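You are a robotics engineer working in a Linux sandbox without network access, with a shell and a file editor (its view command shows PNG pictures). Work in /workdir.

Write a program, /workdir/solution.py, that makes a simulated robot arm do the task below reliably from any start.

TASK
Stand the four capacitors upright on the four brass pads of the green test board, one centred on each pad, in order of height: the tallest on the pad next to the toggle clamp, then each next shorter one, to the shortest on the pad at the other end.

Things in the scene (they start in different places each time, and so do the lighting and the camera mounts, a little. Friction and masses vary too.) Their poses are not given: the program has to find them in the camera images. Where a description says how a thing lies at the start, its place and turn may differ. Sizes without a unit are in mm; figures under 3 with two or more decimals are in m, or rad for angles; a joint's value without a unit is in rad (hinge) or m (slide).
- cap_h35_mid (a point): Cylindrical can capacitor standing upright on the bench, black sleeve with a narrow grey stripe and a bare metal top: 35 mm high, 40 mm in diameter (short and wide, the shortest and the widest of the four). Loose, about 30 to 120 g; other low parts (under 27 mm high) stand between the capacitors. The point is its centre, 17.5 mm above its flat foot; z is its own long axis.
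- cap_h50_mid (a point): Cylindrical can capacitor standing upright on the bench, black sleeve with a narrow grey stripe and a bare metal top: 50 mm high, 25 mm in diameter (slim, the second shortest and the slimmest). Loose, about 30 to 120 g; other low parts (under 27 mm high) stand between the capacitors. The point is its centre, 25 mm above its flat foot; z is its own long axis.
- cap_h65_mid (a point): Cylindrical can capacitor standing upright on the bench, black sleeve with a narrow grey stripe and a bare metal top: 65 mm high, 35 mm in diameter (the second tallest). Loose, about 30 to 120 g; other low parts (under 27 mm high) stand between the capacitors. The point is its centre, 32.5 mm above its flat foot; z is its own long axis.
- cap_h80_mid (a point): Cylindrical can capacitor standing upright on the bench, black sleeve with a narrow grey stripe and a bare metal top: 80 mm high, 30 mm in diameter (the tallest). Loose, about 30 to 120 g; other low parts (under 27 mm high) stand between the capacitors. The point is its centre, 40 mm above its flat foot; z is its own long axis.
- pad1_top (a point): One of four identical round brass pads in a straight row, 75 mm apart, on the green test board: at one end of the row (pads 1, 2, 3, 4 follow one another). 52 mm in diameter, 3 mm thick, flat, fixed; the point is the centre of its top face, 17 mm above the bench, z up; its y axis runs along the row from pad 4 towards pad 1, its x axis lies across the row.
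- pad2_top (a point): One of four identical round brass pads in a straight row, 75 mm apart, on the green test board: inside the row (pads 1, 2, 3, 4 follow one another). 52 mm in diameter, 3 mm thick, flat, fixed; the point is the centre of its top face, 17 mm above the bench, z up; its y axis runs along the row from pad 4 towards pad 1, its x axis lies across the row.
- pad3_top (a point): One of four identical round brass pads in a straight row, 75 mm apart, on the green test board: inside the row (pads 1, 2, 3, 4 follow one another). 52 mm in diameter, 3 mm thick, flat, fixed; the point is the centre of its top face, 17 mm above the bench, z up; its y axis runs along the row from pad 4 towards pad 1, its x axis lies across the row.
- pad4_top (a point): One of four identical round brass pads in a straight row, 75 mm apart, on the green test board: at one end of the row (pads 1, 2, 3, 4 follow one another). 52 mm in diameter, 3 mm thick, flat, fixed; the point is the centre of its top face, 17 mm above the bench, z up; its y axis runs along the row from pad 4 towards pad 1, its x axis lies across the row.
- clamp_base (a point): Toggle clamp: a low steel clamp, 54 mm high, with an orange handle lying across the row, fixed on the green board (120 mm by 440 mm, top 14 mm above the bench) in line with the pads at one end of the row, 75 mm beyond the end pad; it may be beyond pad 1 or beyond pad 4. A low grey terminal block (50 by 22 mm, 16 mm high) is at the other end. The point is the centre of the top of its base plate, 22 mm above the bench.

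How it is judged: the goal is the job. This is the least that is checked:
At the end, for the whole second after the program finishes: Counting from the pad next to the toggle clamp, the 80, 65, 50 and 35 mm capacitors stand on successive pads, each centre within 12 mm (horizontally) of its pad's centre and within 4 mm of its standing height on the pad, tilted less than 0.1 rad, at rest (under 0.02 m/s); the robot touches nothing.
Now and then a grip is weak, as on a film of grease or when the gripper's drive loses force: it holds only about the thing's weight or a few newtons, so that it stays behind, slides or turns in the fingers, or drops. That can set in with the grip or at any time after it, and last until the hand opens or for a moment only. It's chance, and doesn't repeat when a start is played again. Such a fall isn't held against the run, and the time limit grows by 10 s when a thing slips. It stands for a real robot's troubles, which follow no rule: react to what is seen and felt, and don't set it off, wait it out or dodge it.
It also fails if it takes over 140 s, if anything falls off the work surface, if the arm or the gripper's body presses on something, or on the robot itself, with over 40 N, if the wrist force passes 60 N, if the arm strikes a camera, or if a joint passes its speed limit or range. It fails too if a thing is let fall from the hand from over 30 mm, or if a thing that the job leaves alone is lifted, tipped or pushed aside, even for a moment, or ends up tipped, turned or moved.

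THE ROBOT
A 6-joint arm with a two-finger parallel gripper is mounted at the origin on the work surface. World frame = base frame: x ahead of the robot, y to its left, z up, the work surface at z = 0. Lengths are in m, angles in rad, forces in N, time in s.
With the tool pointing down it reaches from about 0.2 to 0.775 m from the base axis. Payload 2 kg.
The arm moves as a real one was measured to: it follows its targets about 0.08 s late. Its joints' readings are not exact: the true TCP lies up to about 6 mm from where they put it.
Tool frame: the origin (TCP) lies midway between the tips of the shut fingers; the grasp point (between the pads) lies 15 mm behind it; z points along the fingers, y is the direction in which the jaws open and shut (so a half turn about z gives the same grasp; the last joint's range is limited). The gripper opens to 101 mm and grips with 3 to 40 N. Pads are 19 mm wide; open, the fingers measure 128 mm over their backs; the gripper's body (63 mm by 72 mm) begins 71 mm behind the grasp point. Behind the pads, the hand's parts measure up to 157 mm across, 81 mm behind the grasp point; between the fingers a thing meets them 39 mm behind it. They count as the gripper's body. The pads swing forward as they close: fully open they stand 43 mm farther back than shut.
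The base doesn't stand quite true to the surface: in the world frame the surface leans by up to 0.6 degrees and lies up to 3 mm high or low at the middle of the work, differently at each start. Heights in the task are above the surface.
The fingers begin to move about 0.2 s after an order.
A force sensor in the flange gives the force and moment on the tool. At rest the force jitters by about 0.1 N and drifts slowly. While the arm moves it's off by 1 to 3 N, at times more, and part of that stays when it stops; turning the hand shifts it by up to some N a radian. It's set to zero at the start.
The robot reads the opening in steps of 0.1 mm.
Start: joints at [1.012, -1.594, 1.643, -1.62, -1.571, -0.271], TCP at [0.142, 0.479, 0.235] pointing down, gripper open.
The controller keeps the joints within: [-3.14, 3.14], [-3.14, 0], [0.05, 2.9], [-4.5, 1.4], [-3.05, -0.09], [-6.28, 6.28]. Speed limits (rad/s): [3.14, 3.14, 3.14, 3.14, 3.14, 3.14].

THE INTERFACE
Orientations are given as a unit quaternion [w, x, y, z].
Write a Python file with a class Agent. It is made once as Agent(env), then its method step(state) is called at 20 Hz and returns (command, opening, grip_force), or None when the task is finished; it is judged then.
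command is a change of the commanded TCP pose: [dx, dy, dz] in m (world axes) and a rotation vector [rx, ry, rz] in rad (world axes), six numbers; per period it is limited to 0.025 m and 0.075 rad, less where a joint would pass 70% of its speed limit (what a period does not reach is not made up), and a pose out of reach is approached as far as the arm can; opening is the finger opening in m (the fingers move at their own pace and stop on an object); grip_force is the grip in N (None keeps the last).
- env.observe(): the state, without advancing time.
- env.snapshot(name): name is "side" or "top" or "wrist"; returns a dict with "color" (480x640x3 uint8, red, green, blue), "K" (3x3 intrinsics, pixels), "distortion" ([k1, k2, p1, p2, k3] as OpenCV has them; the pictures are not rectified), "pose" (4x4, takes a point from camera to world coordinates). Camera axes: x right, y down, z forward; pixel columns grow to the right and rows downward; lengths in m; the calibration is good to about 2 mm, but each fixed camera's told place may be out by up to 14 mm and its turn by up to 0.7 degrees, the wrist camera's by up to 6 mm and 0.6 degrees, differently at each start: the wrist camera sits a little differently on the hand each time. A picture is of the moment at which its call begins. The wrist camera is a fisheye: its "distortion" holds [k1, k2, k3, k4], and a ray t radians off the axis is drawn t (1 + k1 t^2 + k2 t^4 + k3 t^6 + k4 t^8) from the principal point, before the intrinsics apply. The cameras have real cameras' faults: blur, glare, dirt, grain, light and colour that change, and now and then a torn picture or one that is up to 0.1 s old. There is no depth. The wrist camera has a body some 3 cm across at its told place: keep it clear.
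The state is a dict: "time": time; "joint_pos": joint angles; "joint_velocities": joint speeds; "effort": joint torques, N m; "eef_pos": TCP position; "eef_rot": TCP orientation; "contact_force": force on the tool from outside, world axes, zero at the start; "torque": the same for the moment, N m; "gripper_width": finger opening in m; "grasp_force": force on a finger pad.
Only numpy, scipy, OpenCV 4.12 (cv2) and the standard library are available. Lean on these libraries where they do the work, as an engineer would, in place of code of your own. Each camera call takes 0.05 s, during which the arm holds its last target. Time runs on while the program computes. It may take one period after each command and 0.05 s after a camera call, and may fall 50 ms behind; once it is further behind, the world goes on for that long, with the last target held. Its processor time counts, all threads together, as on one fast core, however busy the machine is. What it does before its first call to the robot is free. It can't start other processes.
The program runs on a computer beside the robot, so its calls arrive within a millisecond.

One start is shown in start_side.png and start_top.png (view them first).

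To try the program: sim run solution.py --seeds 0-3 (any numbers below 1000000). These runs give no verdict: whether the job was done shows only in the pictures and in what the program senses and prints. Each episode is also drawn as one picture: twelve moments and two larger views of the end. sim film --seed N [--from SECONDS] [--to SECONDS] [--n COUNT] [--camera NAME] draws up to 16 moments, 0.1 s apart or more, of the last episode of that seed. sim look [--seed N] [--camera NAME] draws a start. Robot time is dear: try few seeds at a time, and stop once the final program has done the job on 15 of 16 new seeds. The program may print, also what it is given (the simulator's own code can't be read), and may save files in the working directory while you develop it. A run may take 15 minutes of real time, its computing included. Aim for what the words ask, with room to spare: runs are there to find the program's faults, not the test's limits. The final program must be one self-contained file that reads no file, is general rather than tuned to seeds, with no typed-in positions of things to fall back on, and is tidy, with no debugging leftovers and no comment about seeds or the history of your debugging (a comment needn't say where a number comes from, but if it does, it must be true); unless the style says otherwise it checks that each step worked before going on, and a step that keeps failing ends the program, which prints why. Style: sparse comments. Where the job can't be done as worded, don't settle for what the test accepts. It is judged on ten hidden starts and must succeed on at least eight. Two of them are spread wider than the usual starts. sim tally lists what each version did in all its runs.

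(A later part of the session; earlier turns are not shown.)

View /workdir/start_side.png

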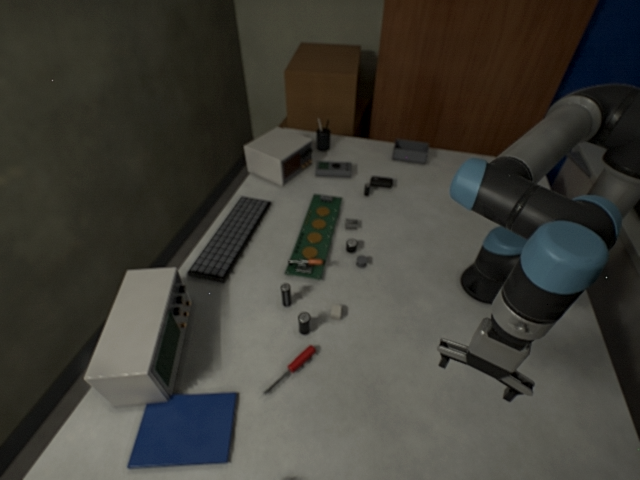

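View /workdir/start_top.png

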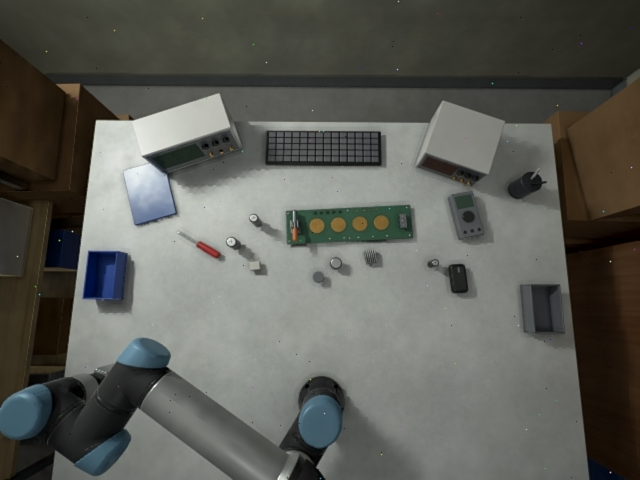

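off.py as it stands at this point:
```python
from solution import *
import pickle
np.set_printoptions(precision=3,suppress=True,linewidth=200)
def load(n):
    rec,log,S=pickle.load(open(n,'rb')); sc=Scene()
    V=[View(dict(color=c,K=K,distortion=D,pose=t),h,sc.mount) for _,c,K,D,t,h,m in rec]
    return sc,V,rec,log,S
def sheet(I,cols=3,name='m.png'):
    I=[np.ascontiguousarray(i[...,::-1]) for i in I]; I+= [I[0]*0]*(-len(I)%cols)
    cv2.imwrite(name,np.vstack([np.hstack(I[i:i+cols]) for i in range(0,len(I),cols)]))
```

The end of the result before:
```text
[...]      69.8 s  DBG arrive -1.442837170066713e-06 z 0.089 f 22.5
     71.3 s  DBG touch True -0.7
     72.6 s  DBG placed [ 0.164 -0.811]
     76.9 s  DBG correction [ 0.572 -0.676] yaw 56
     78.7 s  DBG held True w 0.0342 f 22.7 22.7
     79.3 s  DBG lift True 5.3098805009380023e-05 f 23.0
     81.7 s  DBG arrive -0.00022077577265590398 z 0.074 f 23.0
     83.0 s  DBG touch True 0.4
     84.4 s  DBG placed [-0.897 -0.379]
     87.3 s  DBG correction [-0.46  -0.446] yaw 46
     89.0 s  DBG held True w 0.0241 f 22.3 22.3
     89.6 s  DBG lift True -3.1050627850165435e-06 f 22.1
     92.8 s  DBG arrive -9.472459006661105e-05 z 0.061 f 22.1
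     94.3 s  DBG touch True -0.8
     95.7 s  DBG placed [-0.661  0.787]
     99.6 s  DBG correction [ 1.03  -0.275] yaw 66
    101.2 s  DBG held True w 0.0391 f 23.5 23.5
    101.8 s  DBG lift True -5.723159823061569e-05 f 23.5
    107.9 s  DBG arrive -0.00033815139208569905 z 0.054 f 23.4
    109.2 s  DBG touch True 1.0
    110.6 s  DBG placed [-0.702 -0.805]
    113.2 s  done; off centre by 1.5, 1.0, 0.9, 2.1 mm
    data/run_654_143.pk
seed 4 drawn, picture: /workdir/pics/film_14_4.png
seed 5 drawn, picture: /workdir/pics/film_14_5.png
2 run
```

```bash
cd /workdir; sim film --seed 5 --from 25 --to 62 --n 16 --camera wrist; sim film --seed 4 --from 47 --to 60 --n 12 --camera side;  python3 -c "
from off import *
np.set_printoptions(threshold=100000,precision=4)
sc,V,rec,log,S=load('data/run_566_31.pk')
f=np.linalg.norm(log[:,4:7],axis=1); i=f.argmax(); print(log[i-8:i+8,:9])
sc,V,rec,log,S=load('data/run_654_143.pk'); sheet([cv2.resize(r[1][20:320,130:530],None,fx=1.6,fy=1.6,interpolation=cv2.INTER_CUBIC) for r in rec if 26<r[0]<36])
"
```

View /workdir/m.png

```text
picture: /workdir/pics/part_0_5.png
picture: /workdir/pics/part_1_4.png
[[46.7167  0.294  -0.0597  0.0067  5.9344  5.0382 -0.452   0.0289 22.5463]
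 [46.7667  0.294  -0.0597  0.0062  5.8551  4.7048 -0.6645  0.0289 22.546 ]
 [46.8167  0.294  -0.0597  0.0057  6.188   4.9129 -0.5427  0.0289 22.5461]
 [46.8667  0.294  -0.0597  0.0052  6.467   5.0824 -0.6202  0.0289 22.5458]
 [46.9167  0.294  -0.0597  0.0047  6.0563  5.1644 -0.7321  0.0289 22.5461]
 [46.9667  0.294  -0.0597  0.0042  6.2212  4.4904 -0.5014  0.0289 22.546 ]
 [47.0167  0.294  -0.0597  0.0037  6.3112  4.4384 -0.193   0.0289 22.5475]
 [47.0667  0.2942 -0.0598  0.0034 -1.5621 10.6815 26.2599  0.0289 26.4228]
 [47.1167  0.2943 -0.0599  0.0034 -6.864  14.2285 39.3727  0.0289 30.3304]
 [47.1667  0.2943 -0.0598  0.0036  4.3793  5.6002  8.6608  0.0289 23.5444]
 [47.2167  0.2943 -0.0599  0.0036  5.7153  4.8677  4.1151  0.0289 23.0568]
 [47.2667  0.2943 -0.0599  0.0036  6.1474  4.457   4.0412  0.0289 23.0488]
 [47.3167  0.2943 -0.0599  0.0036  6.2494  4.3603  4.5166  0.0289 23.0395]
 [47.3667  0.2941 -0.0598  0.0035  5.3997  4.2222  0.4561  0.034   0.    ]
 [47.4167  0.2941 -0.0597  0.0034  5.6904  4.2414  0.2959  0.0404  0.    ]
 [47.4667  0.2941 -0.0597  0.0034  5.6092  3.8207  0.7016  0.0419  0.    ]]
```

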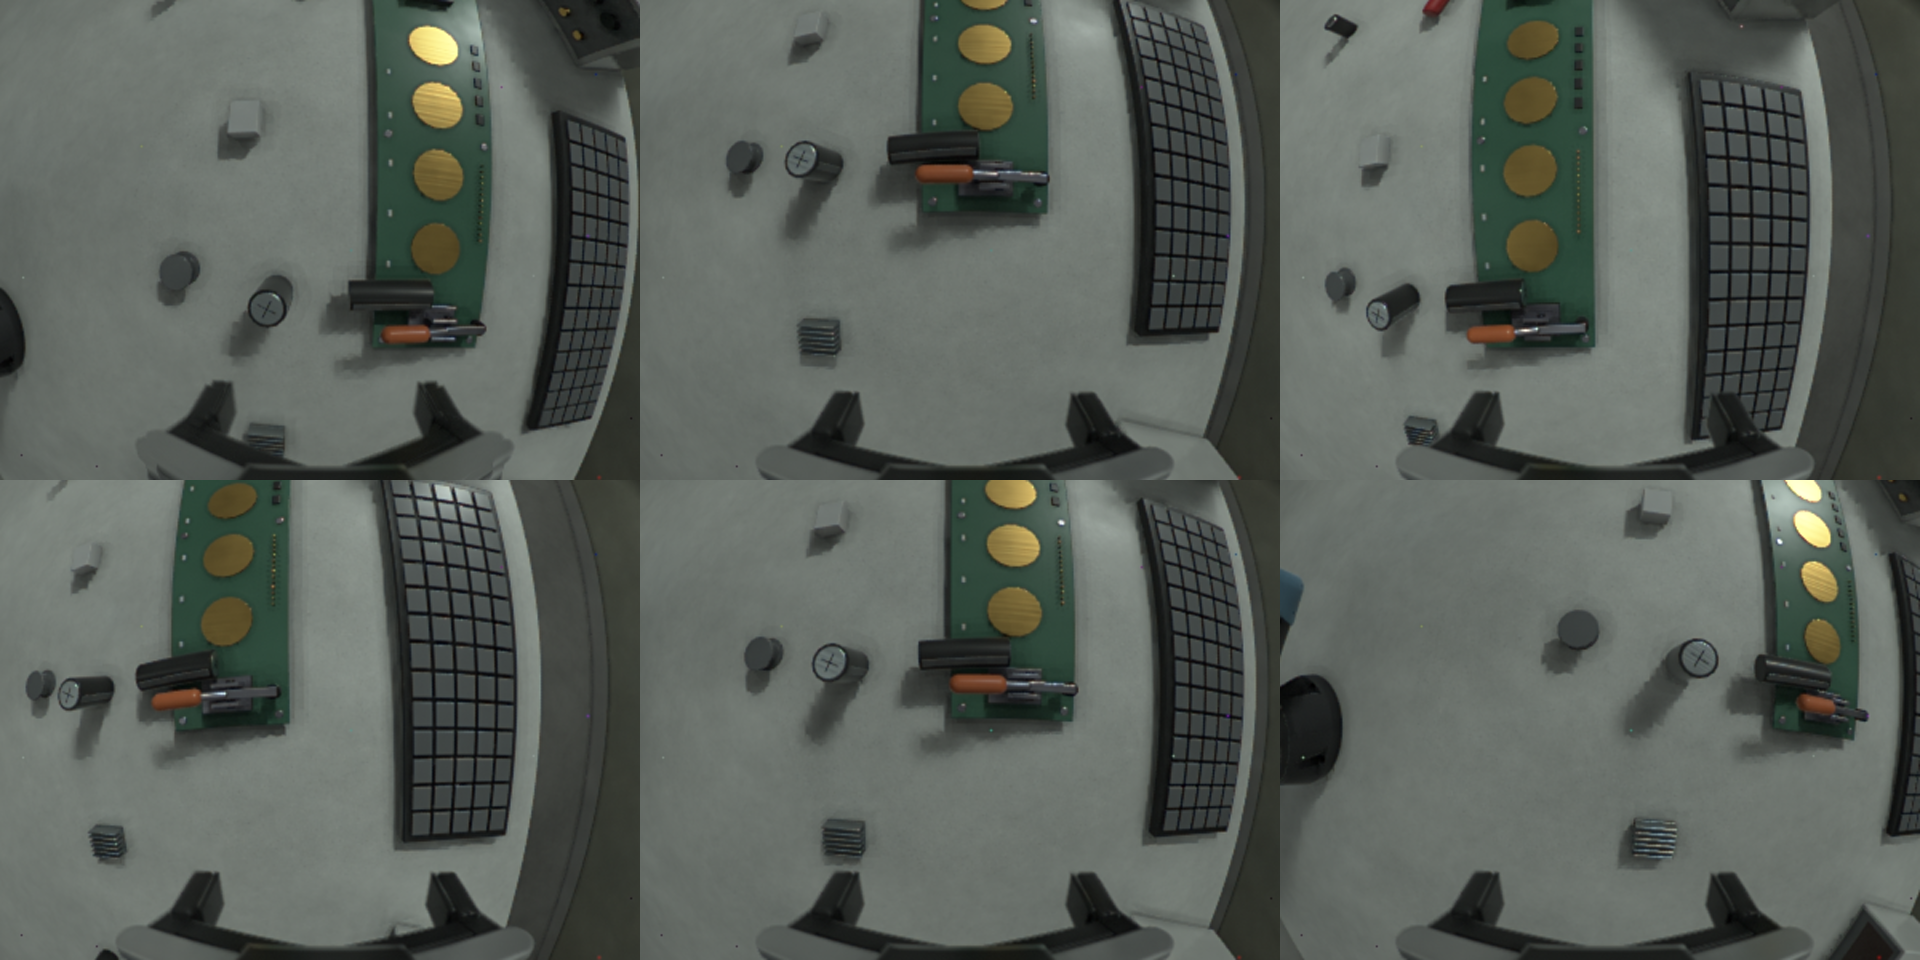

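View /workdir/pics/part_0_5.png

View /workdir/pics/part_1_4.png

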